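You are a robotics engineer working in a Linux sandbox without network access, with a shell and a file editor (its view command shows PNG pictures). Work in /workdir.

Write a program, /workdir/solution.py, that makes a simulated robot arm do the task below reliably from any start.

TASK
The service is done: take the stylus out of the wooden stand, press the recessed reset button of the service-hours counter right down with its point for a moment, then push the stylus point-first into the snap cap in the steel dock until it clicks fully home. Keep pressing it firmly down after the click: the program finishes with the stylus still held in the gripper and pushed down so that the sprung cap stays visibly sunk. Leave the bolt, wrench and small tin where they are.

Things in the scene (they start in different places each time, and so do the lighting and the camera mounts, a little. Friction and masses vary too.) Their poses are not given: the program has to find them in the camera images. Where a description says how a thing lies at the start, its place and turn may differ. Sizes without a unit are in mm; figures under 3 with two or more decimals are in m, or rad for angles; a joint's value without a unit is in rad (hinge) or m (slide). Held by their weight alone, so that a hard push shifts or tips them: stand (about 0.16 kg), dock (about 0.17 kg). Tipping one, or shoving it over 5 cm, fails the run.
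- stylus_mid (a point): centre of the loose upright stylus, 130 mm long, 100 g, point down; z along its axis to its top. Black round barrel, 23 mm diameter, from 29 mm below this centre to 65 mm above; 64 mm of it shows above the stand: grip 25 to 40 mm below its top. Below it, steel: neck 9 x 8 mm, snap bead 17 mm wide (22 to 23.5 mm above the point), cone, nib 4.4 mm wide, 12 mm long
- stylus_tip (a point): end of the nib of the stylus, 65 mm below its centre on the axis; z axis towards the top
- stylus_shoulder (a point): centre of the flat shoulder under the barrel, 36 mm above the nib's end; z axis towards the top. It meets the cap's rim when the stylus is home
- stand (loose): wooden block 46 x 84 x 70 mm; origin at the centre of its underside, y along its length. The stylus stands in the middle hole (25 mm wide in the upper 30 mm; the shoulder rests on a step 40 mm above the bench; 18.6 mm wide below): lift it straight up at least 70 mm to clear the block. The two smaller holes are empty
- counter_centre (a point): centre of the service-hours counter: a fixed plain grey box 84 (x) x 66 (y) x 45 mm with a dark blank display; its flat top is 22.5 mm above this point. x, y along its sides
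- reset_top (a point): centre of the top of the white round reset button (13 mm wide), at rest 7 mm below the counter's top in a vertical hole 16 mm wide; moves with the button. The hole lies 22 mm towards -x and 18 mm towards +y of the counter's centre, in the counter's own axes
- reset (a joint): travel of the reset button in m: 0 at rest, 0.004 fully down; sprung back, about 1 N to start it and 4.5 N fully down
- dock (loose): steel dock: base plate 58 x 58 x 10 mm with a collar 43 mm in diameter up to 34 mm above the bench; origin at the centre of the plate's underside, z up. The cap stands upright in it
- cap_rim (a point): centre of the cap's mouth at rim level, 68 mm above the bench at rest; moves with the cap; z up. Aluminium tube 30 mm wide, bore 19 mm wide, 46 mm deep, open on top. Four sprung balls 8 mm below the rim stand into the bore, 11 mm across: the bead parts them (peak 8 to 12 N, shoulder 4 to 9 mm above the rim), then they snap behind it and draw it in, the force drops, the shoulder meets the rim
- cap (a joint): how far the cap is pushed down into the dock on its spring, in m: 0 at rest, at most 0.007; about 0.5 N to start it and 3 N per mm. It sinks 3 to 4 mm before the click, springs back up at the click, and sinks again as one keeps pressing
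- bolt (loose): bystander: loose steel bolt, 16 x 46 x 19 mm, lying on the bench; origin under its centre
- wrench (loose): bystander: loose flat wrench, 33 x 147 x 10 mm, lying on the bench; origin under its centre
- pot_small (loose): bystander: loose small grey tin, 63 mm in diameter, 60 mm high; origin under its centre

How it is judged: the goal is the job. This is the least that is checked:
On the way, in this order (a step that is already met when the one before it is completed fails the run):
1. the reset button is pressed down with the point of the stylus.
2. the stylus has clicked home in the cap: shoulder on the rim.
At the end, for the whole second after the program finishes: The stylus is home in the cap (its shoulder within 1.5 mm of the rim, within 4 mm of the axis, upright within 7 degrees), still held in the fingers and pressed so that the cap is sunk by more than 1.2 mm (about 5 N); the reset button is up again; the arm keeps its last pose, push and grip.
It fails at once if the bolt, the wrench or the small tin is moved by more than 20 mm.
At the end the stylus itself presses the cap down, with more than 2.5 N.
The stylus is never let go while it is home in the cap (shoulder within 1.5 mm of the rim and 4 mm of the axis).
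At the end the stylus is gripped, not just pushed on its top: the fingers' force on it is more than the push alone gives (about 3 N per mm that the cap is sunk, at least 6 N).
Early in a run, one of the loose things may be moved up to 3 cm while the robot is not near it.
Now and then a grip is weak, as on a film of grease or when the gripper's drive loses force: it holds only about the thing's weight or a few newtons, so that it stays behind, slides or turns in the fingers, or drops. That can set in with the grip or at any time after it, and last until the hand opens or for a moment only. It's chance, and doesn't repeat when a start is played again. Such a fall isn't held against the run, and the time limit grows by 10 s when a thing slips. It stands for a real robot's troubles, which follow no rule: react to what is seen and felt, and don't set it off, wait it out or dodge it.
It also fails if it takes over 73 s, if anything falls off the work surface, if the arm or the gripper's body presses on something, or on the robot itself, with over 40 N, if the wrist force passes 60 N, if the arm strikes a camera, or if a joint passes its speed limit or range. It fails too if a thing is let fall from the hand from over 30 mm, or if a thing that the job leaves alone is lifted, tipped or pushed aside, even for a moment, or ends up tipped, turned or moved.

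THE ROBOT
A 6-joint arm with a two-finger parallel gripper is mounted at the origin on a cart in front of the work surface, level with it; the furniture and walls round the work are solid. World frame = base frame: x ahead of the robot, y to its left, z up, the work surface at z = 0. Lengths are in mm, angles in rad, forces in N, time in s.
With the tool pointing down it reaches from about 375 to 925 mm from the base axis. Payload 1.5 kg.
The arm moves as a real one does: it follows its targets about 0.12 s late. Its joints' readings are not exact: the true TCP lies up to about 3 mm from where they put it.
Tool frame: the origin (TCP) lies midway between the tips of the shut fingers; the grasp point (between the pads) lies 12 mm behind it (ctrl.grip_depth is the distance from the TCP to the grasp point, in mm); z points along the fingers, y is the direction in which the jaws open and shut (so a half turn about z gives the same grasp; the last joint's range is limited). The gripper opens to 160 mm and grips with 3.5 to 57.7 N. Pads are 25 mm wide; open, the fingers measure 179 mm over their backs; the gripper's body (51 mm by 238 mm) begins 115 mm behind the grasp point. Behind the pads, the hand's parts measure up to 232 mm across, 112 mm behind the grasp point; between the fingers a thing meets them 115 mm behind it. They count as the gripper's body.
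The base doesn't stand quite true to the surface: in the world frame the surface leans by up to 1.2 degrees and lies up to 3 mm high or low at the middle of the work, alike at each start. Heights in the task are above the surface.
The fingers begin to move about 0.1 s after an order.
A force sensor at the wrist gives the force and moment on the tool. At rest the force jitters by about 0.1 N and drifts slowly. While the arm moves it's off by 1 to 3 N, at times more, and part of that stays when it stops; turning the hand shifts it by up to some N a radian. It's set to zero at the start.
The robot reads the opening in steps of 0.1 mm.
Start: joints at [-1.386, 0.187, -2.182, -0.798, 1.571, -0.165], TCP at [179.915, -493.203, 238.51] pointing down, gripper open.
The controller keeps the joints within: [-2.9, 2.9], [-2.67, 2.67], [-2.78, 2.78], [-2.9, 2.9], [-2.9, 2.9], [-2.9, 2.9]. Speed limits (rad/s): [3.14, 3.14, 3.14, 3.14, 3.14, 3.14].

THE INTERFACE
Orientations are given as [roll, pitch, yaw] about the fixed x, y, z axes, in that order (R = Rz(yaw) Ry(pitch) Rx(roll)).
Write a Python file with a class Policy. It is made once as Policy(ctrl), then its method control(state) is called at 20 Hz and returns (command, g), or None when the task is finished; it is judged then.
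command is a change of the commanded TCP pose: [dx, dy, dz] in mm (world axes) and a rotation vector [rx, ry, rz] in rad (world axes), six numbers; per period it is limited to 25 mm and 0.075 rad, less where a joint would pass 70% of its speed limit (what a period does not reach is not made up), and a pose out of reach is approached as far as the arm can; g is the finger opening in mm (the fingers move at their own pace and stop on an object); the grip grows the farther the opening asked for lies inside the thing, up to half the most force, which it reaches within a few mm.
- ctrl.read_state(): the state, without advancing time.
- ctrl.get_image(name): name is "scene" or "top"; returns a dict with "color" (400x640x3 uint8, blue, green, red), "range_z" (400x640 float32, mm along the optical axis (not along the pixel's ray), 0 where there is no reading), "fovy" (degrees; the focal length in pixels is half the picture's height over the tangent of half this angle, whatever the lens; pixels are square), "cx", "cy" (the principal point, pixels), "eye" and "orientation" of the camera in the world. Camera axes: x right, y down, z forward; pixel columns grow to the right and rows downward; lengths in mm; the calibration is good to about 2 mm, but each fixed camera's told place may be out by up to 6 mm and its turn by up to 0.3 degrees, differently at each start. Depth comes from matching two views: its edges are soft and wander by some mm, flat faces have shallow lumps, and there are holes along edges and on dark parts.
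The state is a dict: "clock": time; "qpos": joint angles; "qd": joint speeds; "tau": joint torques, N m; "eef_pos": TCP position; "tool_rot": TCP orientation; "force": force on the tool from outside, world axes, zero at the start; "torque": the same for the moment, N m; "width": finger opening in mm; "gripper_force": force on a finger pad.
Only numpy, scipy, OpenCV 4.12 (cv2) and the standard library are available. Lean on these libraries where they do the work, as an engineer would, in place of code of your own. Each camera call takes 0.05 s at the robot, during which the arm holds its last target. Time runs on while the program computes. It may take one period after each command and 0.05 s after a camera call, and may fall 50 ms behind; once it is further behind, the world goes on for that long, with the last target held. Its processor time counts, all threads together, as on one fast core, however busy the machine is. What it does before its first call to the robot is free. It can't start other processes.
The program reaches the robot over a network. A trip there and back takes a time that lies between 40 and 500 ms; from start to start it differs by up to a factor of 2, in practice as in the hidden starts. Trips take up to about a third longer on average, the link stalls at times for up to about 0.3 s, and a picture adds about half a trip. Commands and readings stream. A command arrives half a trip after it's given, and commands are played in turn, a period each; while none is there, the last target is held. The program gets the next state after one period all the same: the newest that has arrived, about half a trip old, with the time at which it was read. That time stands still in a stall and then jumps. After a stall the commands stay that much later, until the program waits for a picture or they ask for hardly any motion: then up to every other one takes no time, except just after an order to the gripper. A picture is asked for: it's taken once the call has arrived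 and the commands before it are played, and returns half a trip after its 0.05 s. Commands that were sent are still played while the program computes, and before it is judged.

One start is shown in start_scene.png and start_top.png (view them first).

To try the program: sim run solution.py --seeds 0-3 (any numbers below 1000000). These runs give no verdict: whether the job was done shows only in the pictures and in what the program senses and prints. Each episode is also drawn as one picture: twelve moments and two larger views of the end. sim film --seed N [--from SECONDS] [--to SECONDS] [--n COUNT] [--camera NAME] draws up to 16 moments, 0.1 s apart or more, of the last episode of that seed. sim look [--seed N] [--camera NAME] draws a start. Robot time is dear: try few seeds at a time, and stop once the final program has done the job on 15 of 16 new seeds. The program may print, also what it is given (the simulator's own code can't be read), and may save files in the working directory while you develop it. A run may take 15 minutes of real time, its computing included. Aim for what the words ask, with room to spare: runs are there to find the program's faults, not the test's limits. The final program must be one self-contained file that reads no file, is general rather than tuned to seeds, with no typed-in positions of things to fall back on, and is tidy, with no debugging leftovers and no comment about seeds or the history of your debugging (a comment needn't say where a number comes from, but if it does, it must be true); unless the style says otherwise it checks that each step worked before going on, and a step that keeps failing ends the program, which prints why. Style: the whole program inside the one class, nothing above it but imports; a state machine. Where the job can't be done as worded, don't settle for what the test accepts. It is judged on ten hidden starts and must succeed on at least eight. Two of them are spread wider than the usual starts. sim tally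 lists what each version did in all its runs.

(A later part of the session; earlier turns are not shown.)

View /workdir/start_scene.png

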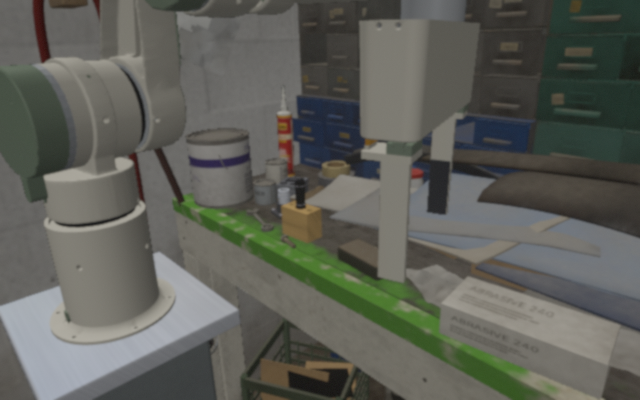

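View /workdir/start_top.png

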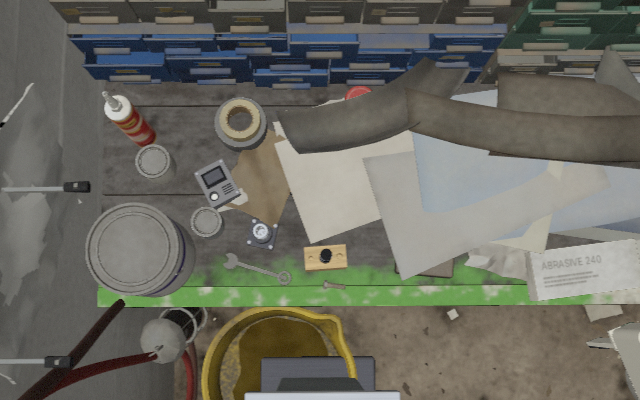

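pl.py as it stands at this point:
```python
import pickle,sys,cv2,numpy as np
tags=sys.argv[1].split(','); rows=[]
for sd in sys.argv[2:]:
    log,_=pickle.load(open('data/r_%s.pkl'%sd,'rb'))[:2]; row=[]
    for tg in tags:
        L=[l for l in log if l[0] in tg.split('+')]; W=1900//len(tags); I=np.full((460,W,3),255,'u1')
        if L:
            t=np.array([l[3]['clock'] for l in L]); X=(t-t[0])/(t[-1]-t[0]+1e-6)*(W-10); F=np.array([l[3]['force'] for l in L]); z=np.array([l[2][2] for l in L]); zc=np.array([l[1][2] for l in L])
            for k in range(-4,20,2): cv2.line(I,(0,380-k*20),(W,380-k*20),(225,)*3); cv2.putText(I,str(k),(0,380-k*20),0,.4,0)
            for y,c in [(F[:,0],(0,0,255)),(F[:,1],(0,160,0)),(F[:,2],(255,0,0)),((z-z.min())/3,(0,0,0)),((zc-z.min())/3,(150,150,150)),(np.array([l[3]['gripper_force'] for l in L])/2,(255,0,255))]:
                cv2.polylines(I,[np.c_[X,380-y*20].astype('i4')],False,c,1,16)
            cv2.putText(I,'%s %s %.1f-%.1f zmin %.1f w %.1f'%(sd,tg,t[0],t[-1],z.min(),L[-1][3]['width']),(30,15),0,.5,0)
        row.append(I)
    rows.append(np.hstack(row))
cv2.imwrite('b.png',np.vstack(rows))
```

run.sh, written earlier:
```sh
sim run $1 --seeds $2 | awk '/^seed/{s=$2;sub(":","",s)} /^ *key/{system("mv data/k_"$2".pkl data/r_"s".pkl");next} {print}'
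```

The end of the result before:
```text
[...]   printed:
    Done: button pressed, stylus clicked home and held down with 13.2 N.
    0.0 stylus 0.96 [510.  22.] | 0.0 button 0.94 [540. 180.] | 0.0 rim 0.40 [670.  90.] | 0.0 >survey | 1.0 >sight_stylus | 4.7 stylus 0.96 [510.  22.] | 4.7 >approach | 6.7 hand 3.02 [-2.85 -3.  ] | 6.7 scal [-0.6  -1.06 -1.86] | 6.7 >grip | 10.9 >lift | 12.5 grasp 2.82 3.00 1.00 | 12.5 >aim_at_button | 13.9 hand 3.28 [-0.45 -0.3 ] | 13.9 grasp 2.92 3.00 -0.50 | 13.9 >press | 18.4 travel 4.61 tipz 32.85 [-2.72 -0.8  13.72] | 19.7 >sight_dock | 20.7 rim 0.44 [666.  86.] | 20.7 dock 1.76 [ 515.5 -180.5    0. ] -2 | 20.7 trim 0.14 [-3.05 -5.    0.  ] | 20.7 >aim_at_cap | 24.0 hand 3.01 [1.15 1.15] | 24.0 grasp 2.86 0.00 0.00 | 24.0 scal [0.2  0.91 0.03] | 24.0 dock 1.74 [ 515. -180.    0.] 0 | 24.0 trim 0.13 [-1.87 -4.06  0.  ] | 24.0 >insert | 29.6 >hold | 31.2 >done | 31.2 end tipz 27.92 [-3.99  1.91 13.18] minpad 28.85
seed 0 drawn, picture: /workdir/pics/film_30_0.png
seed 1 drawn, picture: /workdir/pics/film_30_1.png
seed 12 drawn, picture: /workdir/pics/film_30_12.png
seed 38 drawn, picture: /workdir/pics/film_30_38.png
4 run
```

```bash
cd /workdir; python3 pl.py grip+lift,press,insert+hold 0 1 12 38
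```

View /workdir/b.png

View /workdir/pics/film_30_1.png

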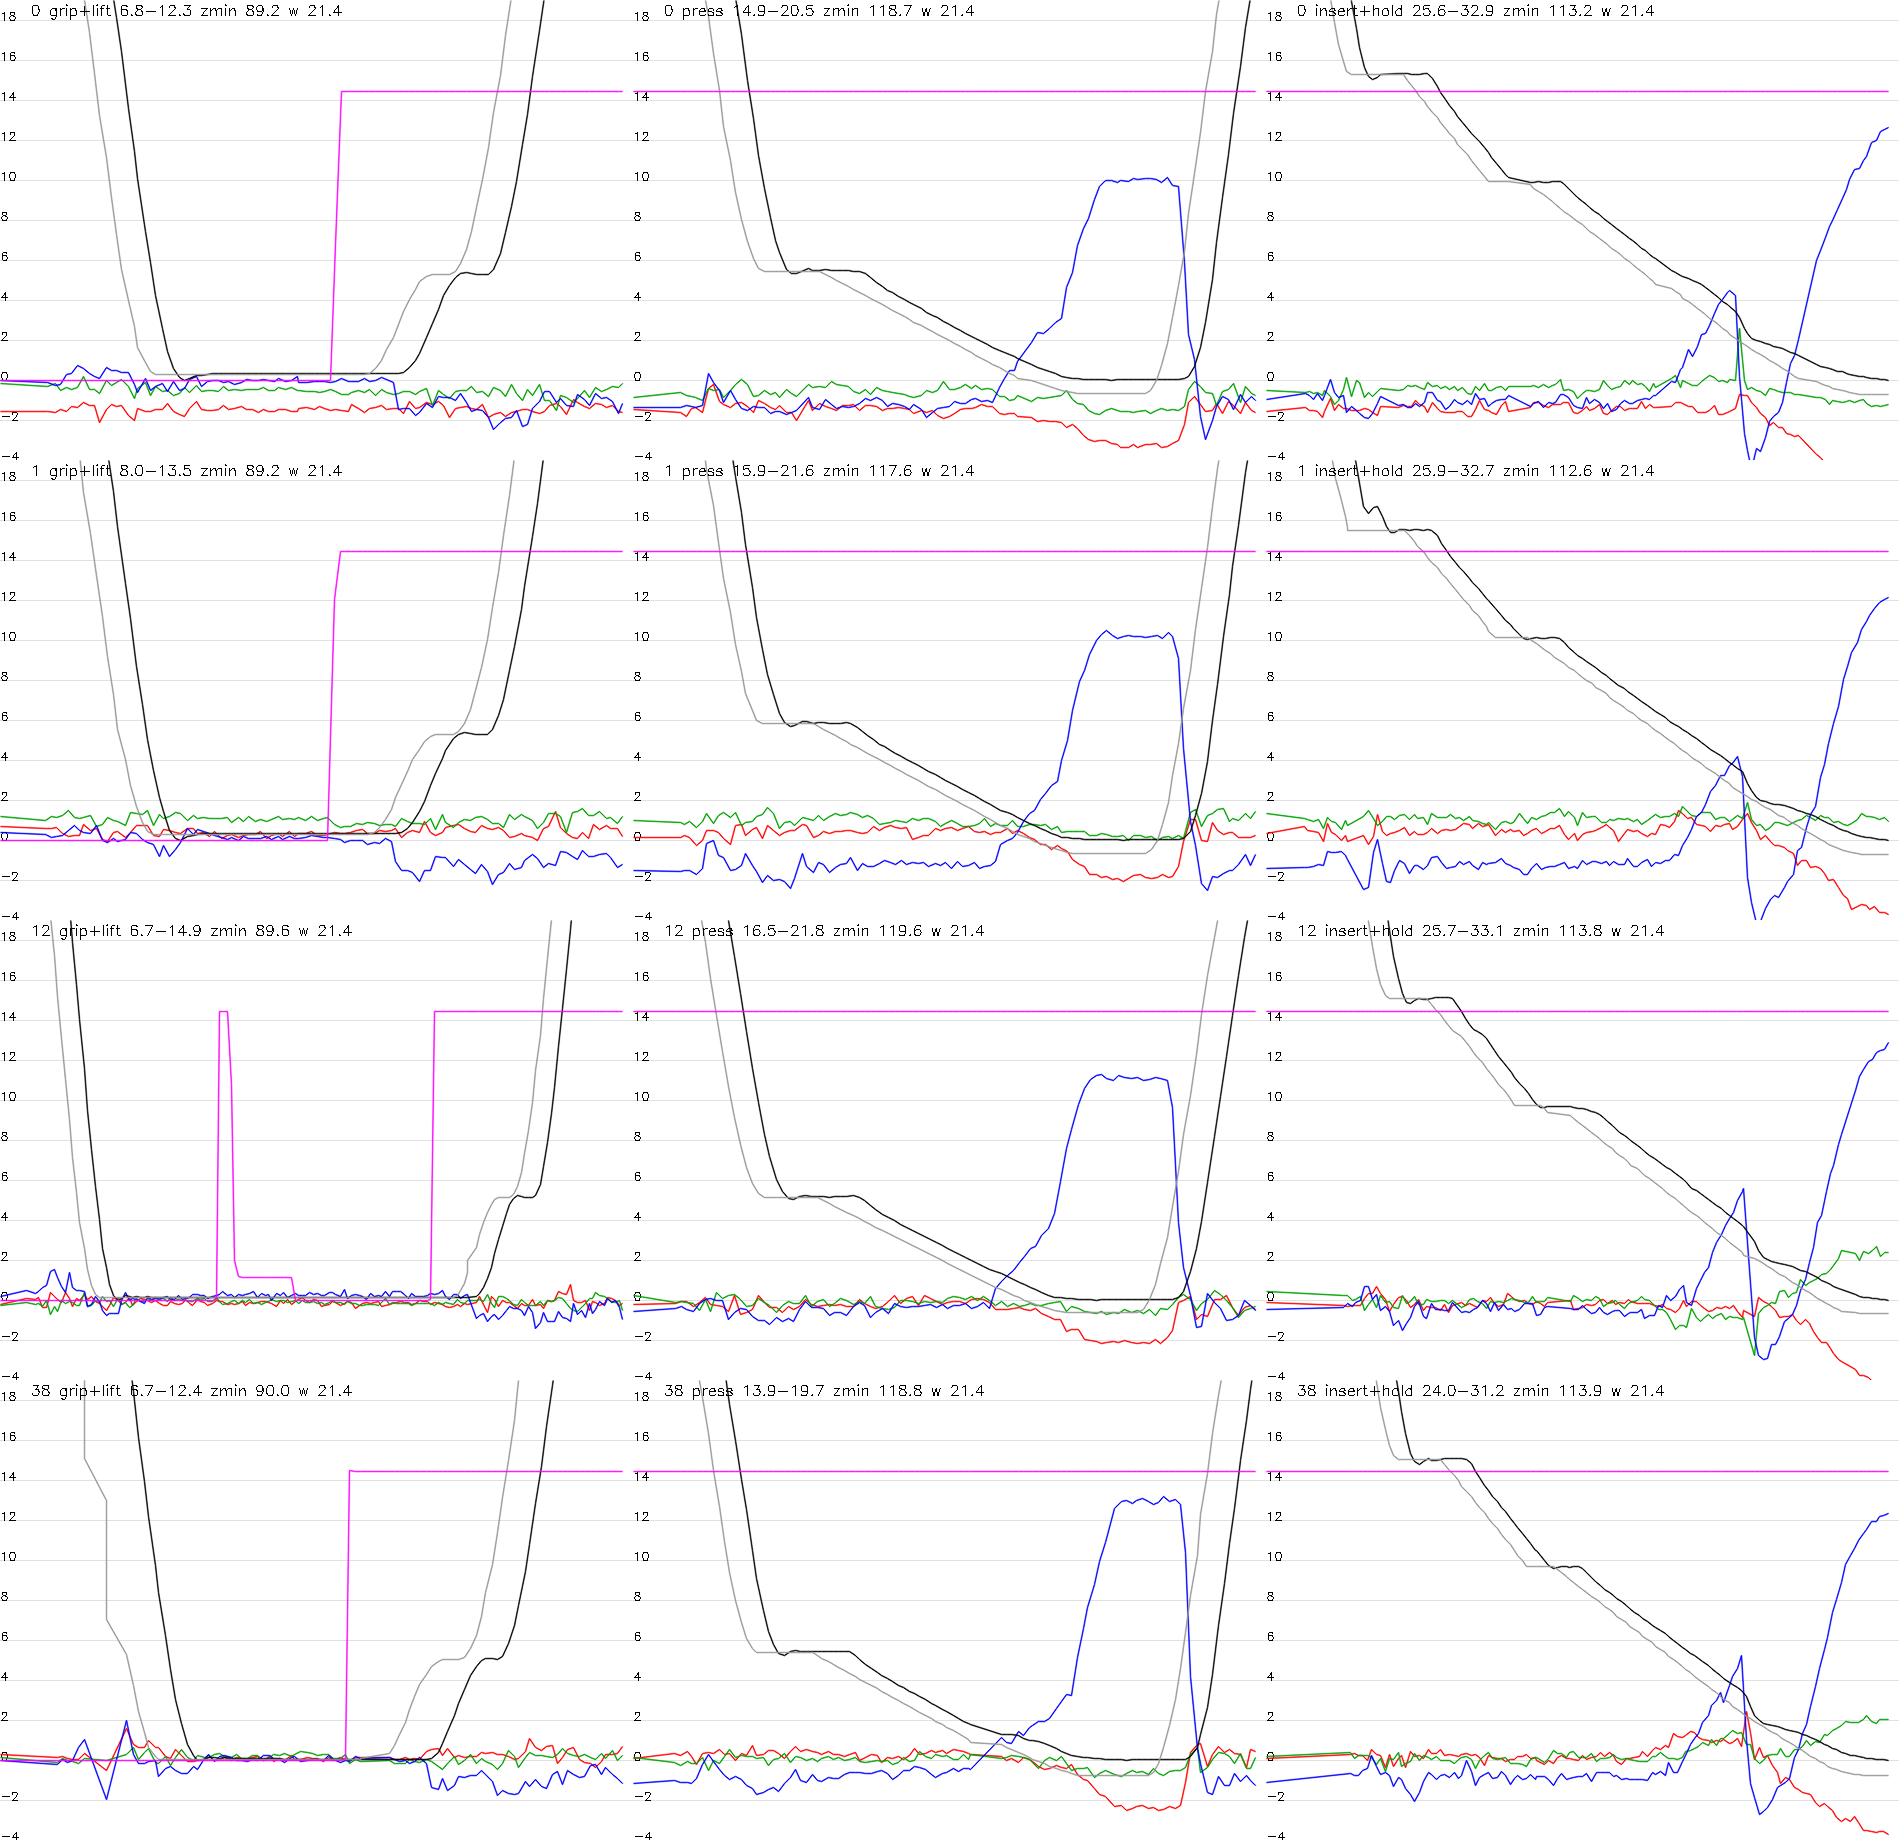

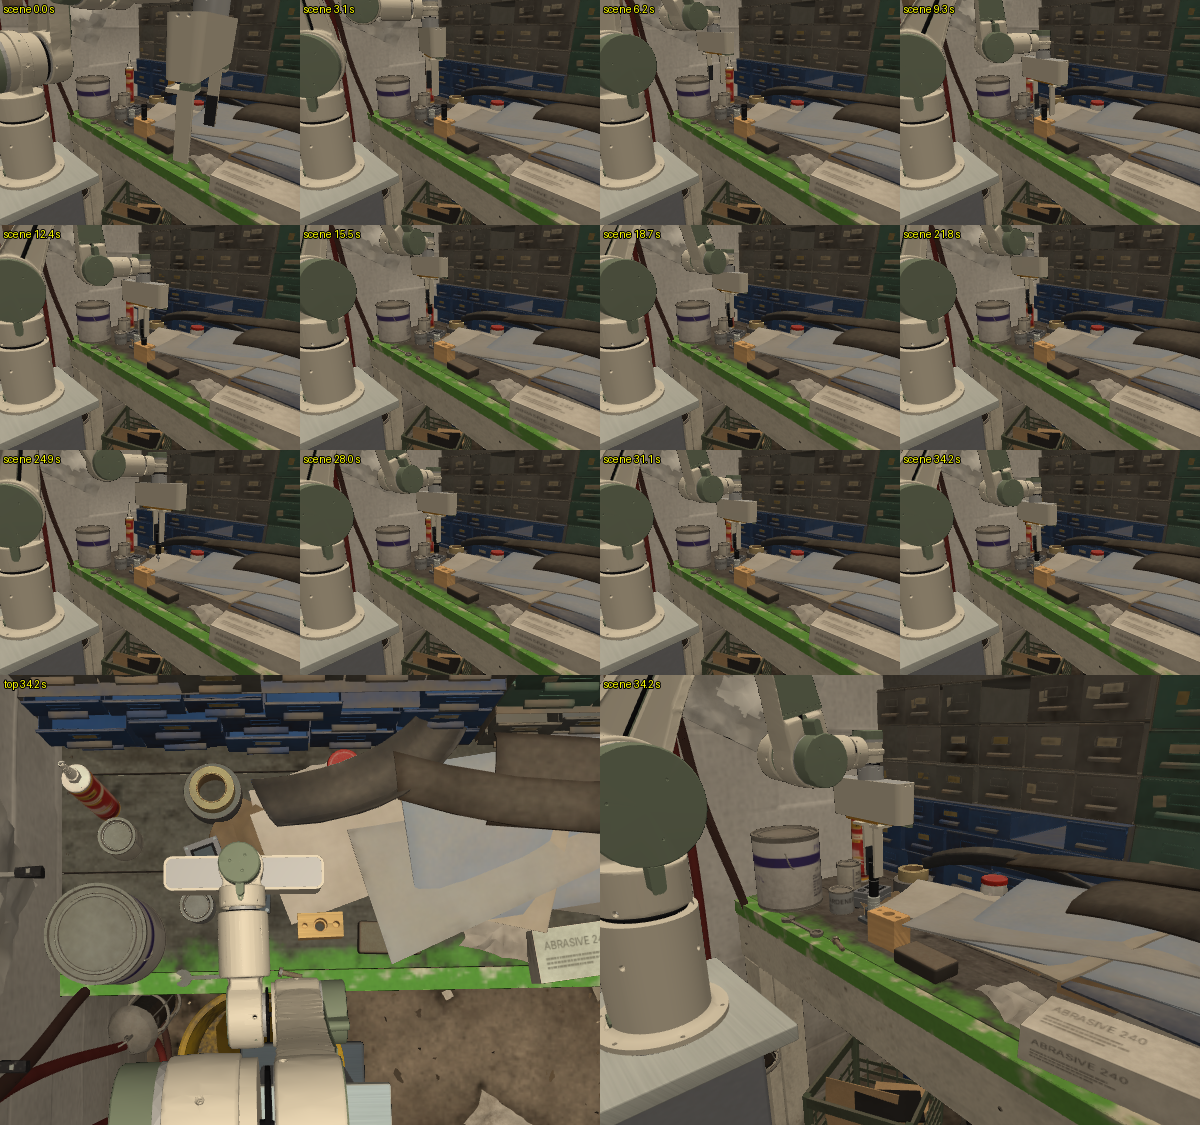

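```bash
cd /workdir; bash run.sh dev.py 10,15,18,21,25,35,51,57 | sed 's/ | [0-9.]* >[a-z_]*//g' | grep -v drawn
```

```text
seed 10: ran (34.39 s, 0.23 s of it while the program computed)
  peaks (forces smoothed over 0.04 s; joint_speed as a share of its limit): {'wrist_N': 12.45, 'joint_speed': 0.33}
  printed:
    Done: button pressed, stylus clicked home and held down with 13.5 N.
    0.0 stylus 0.97 [ 500. -168.] | 0.0 button 0.93 [532. 232.] | 0.0 rim 0.90 [530.  32.] | 5.8 stylus 0.97 [ 500. -168.] | 8.3 hand 2.75 [-0.15  0.3 ] | 8.3 scal [-2.6  -0.15  6.99] | 13.9 grasp 2.53 -1.00 1.50 | 16.3 hand 3.14 [-2.15 -0.7 ] | 16.3 grasp 2.71 -2.00 -4.00 | 20.6 travel 4.55 tipz 32.13 [-1.23 -1.18 11.94] | 24.2 rim 0.90 [534.  10.] | 26.0 hand 2.97 [1.   0.45] | 26.0 grasp 2.22 0.00 -1.50 | 33.0 end tipz 27.19 [-3.62  0.5  13.49] minpad 28.74
seed 15: ran (32.34 s, 0.67 s of it while the program computed)
  peaks (forces smoothed over 0.04 s; joint_speed as a share of its limit): {'wrist_N': 12.96, 'joint_speed': 0.24}
  printed:
    Done: button pressed, stylus clicked home and held down with 13.7 N.
    0.0 stylus 0.95 [420.  36.] | 0.0 button 0.93 [520. 202.] | 0.0 rim 0.42 [478. -50.] | 4.6 stylus 0.95 [420.  36.] | 6.8 hand 3.11 [-2.15 -1.  ] | 6.8 scal [-2.2   1.88 -3.18] | 12.4 grasp 3.09 -1.00 -0.50 | 14.5 hand 3.28 [-0.85 -1.  ] | 14.5 grasp 2.97 -2.00 0.00 | 18.6 travel 4.05 tipz 33.25 [-1.75 -0.55 10.88] | 20.9 rim 0.44 [474. -52.] | 20.9 dock 2.12 [ 411.5 -151.5    0. ] 84 | 20.9 trim 1.68 [-2.12  0.73  0.  ] | 23.8 hand 3.07 [0.55 1.55] | 23.8 grasp 3.48 -2.00 1.00 | 23.8 scal [ 0.6  -0.18  0.11] | 23.8 dock 2.10 [ 411.38 -151.27    0.  ] 84 | 23.8 trim 1.66 [-1.05  1.78  0.  ] | 31.0 end tipz 27.27 [-3.16  2.13 13.68] minpad 28.85
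seed 18: ran (32.92 s, 0.25 s of it while the program computed)
  peaks (forces smoothed over 0.04 s; joint_speed as a share of its limit): {'wrist_N': 12.33, 'joint_speed': 0.21}
  printed:
    10.8 s: the grip is weak; next: grip.
    Done: button pressed, stylus clicked home and held down with 12.9 N.
    0.0 stylus 0.94 [538.  22.] | 0.0 button 0.92 [482. 150.] | 0.0 rim 0.60 [ 520. -106.] | 4.7 stylus 0.95 [540.  22.] | 6.8 hand 3.10 [-2.3 -3.7] | 6.8 scal [-6.8   6.99 -1.42] | 15.0 grasp 2.47 2.00 -0.50 | 16.5 hand 3.00 [-0.55  0.7 ] | 16.5 grasp 2.99 -2.00 1.00 | 20.6 travel 4.15 tipz 33.69 [-1.58 -0.35 11.35] | 22.7 rim 0.91 [520. -78.] | 24.8 hand 2.49 [1. 0.] | 24.8 grasp 2.51 0.00 1.50 | 31.6 end tipz 28.09 [-3.24  1.02 12.86] minpad 28.85
seed 21: ran (30.11 s, 0.22 s of it while the program computed)
  peaks (forces smoothed over 0.04 s; joint_speed as a share of its limit): {'wrist_N': 12.6, 'joint_speed': 0.21}
  printed:
    Done: button pressed, stylus clicked home and held down with 12.6 N.
    0.0 stylus 0.92 [558.  70.] | 0.0 button 0.91 [550. 262.] | 0.0 rim 0.59 [504. -50.] | 4.5 stylus 0.90 [556.  70.] | 6.6 hand 3.09 [-6.85 -4.3 ] | 6.6 scal [-1.2   0.01  9.29] | 12.0 grasp 2.15 1.00 0.50 | 13.6 hand 3.08 [-0.3  -1.55] | 13.6 grasp 3.00 -1.00 0.50 | 17.7 travel 3.97 tipz 32.63 [-1.8  -0.91 10.2 ] | 20.2 rim 0.70 [514. -80.] | 22.3 hand 2.81 [1.45 3.15] | 22.3 grasp 2.56 1.00 -0.50 | 28.8 end tipz 29.04 [-3.73  1.44 12.6 ] minpad 28.82
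seed 25: ran (35.03 s, 0.26 s of it while the program computed)
  peaks (forces smoothed over 0.04 s; joint_speed as a share of its limit): {'wrist_N': 12.84, 'joint_speed': 0.33}
  printed:
    Done: button pressed, stylus clicked home and held down with 13.1 N.
    0.0 stylus 0.97 [ 478. -164.] | 0.0 button 0.90 [530. 178.] | 0.0 rim 0.76 [496.  -6.] | 5.8 stylus 0.97 [ 478. -164.] | 8.5 hand 2.84 [4.15 1.55] | 8.5 scal [-5.   -1.46 -4.23] | 14.1 grasp 2.77 0.00 -0.50 | 16.3 hand 3.08 [0.7  0.15] | 16.3 grasp 2.79 1.00 -5.00 | 19.3 travel 0.51 tipz 43.93 [-1.02 -0.01 11.22] | 22.7 travel 4.03 tipz 33.15 [-1.41 -0.37 11.1 ] | 25.0 rim 0.74 [516. -18.] | 26.9 hand 2.89 [-0.45 -0.45] | 26.9 grasp 2.65 -1.00 -3.00 | 33.6 end tipz 27.89 [-2.94  0.5  13.14] minpad 28.82
seed 35: ran (36.83 s, 0.5 s of it while the program computed)
  peaks (forces smoothed over 0.04 s; joint_speed as a share of its limit): {'wrist_N': 13.53, 'joint_speed': 0.24}
  printed:
    12.9 s: the grip is weak; next: grip.
    Done: button pressed, stylus clicked home and held down with 13.6 N.
    0.0 stylus 0.96 [468.  52.] | 0.0 button 0.94 [526. 136.] | 0.0 rim 0.43 [666.  86.] | 4.8 stylus 0.96 [468.  52.] | 7.0 hand 2.82 [-0.45  0.3 ] | 7.0 scal [-6.    0.21 -0.2 ] | 17.1 grasp 2.71 -1.00 0.00 | 18.5 hand 2.85 [-0.3 -0.3] | 18.5 grasp 2.52 -1.00 2.00 | 22.8 travel 4.04 tipz 32.97 [-1.95 -0.52 11.59] | 25.1 rim 0.42 [664.  86.] | 25.1 dock 2.02 [ 436.  -160.5    0. ] 14 | 25.1 trim 1.46 [-1.86 -2.4   0.  ] | 28.3 hand 2.85 [0.85 2.45] | 28.3 grasp 3.36 -2.00 3.00 | 28.3 dock 2.00 [ 436.14 -160.4     0.  ] 14 | 28.3 trim 1.46 [-0.71  0.03  0.  ] | 35.4 end tipz 27.70 [-3.26  3.4  13.61] minpad 28.85
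seed 51: ran (31.72 s, 0.26 s of it while the program computed)
  peaks (forces smoothed over 0.04 s; joint_speed as a share of its limit): {'wrist_N': 12.93, 'joint_speed': 0.22}
  printed:
    Done: button pressed, stylus clicked home and held down with 13.3 N.
    0.0 stylus 0.95 [460. 174.] | 0.0 button 0.93 [586. 126.] | 0.0 rim 0.68 [442.   6.] | 4.7 stylus 0.95 [460. 174.] | 7.2 hand 3.27 [-1.3  -2.85] | 7.2 scal [ 0.8  -3.11 -2.83] | 12.7 grasp 2.90 0.00 2.00 | 14.6 hand 3.40 [0.3 0.7] | 14.6 grasp 2.10 2.00 1.00 | 18.7 travel 3.93 tipz 33.22 [-2.16 -0.04 11.23] | 22.0 rim 0.70 [464. -16.] | 23.7 hand 3.07 [ 0.85 -0.3 ] | 23.7 grasp 2.56 1.00 -0.50 | 30.3 end tipz 27.64 [-3.93  0.8  13.28] minpad 28.83
seed 57: ran (32.5 s, 0.62 s of it while the program computed)
  peaks (forces smoothed over 0.04 s; joint_speed as a share of its limit): {'wrist_N': 12.72, 'joint_speed': 0.23}
  printed:
    Done: button pressed, stylus clicked home and held down with 13.3 N.
    0.0 stylus 0.96 [474.  36.] | 0.0 button 0.93 [580. 240.] | 0.0 rim 0.43 [668.  86.] | 4.6 stylus 0.96 [474.  36.] | 6.6 hand 3.03 [-0.7  -1.55] | 6.6 scal [-0.   -0.53 -3.6 ] | 12.0 grasp 2.82 0.00 0.00 | 14.2 hand 3.33 [-0.55  0.3 ] | 14.2 grasp 2.79 1.00 0.00 | 18.3 travel 3.93 tipz 33.12 [-1.71 -0.71 10.15] | 20.9 rim 0.42 [480.  18.] | 20.9 dock 2.11 [ 439.  -146.5    0. ] 8 | 20.9 trim 1.68 [0.71 3.53 0.  ] | 23.7 hand 2.81 [ 1.15 -0.45] | 23.7 grasp 3.40 0.00 -0.50 | 23.7 scal [-0.4  -0.38 -0.5 ] | 23.7 dock 2.09 [ 438.71 -146.47    0.  ] 8 | 23.7 trim 1.68 [1.77 3.18 0.  ] | 31.1 end tipz 27.22 [-2.83  1.7  13.32] minpad 28.73
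8 run
```

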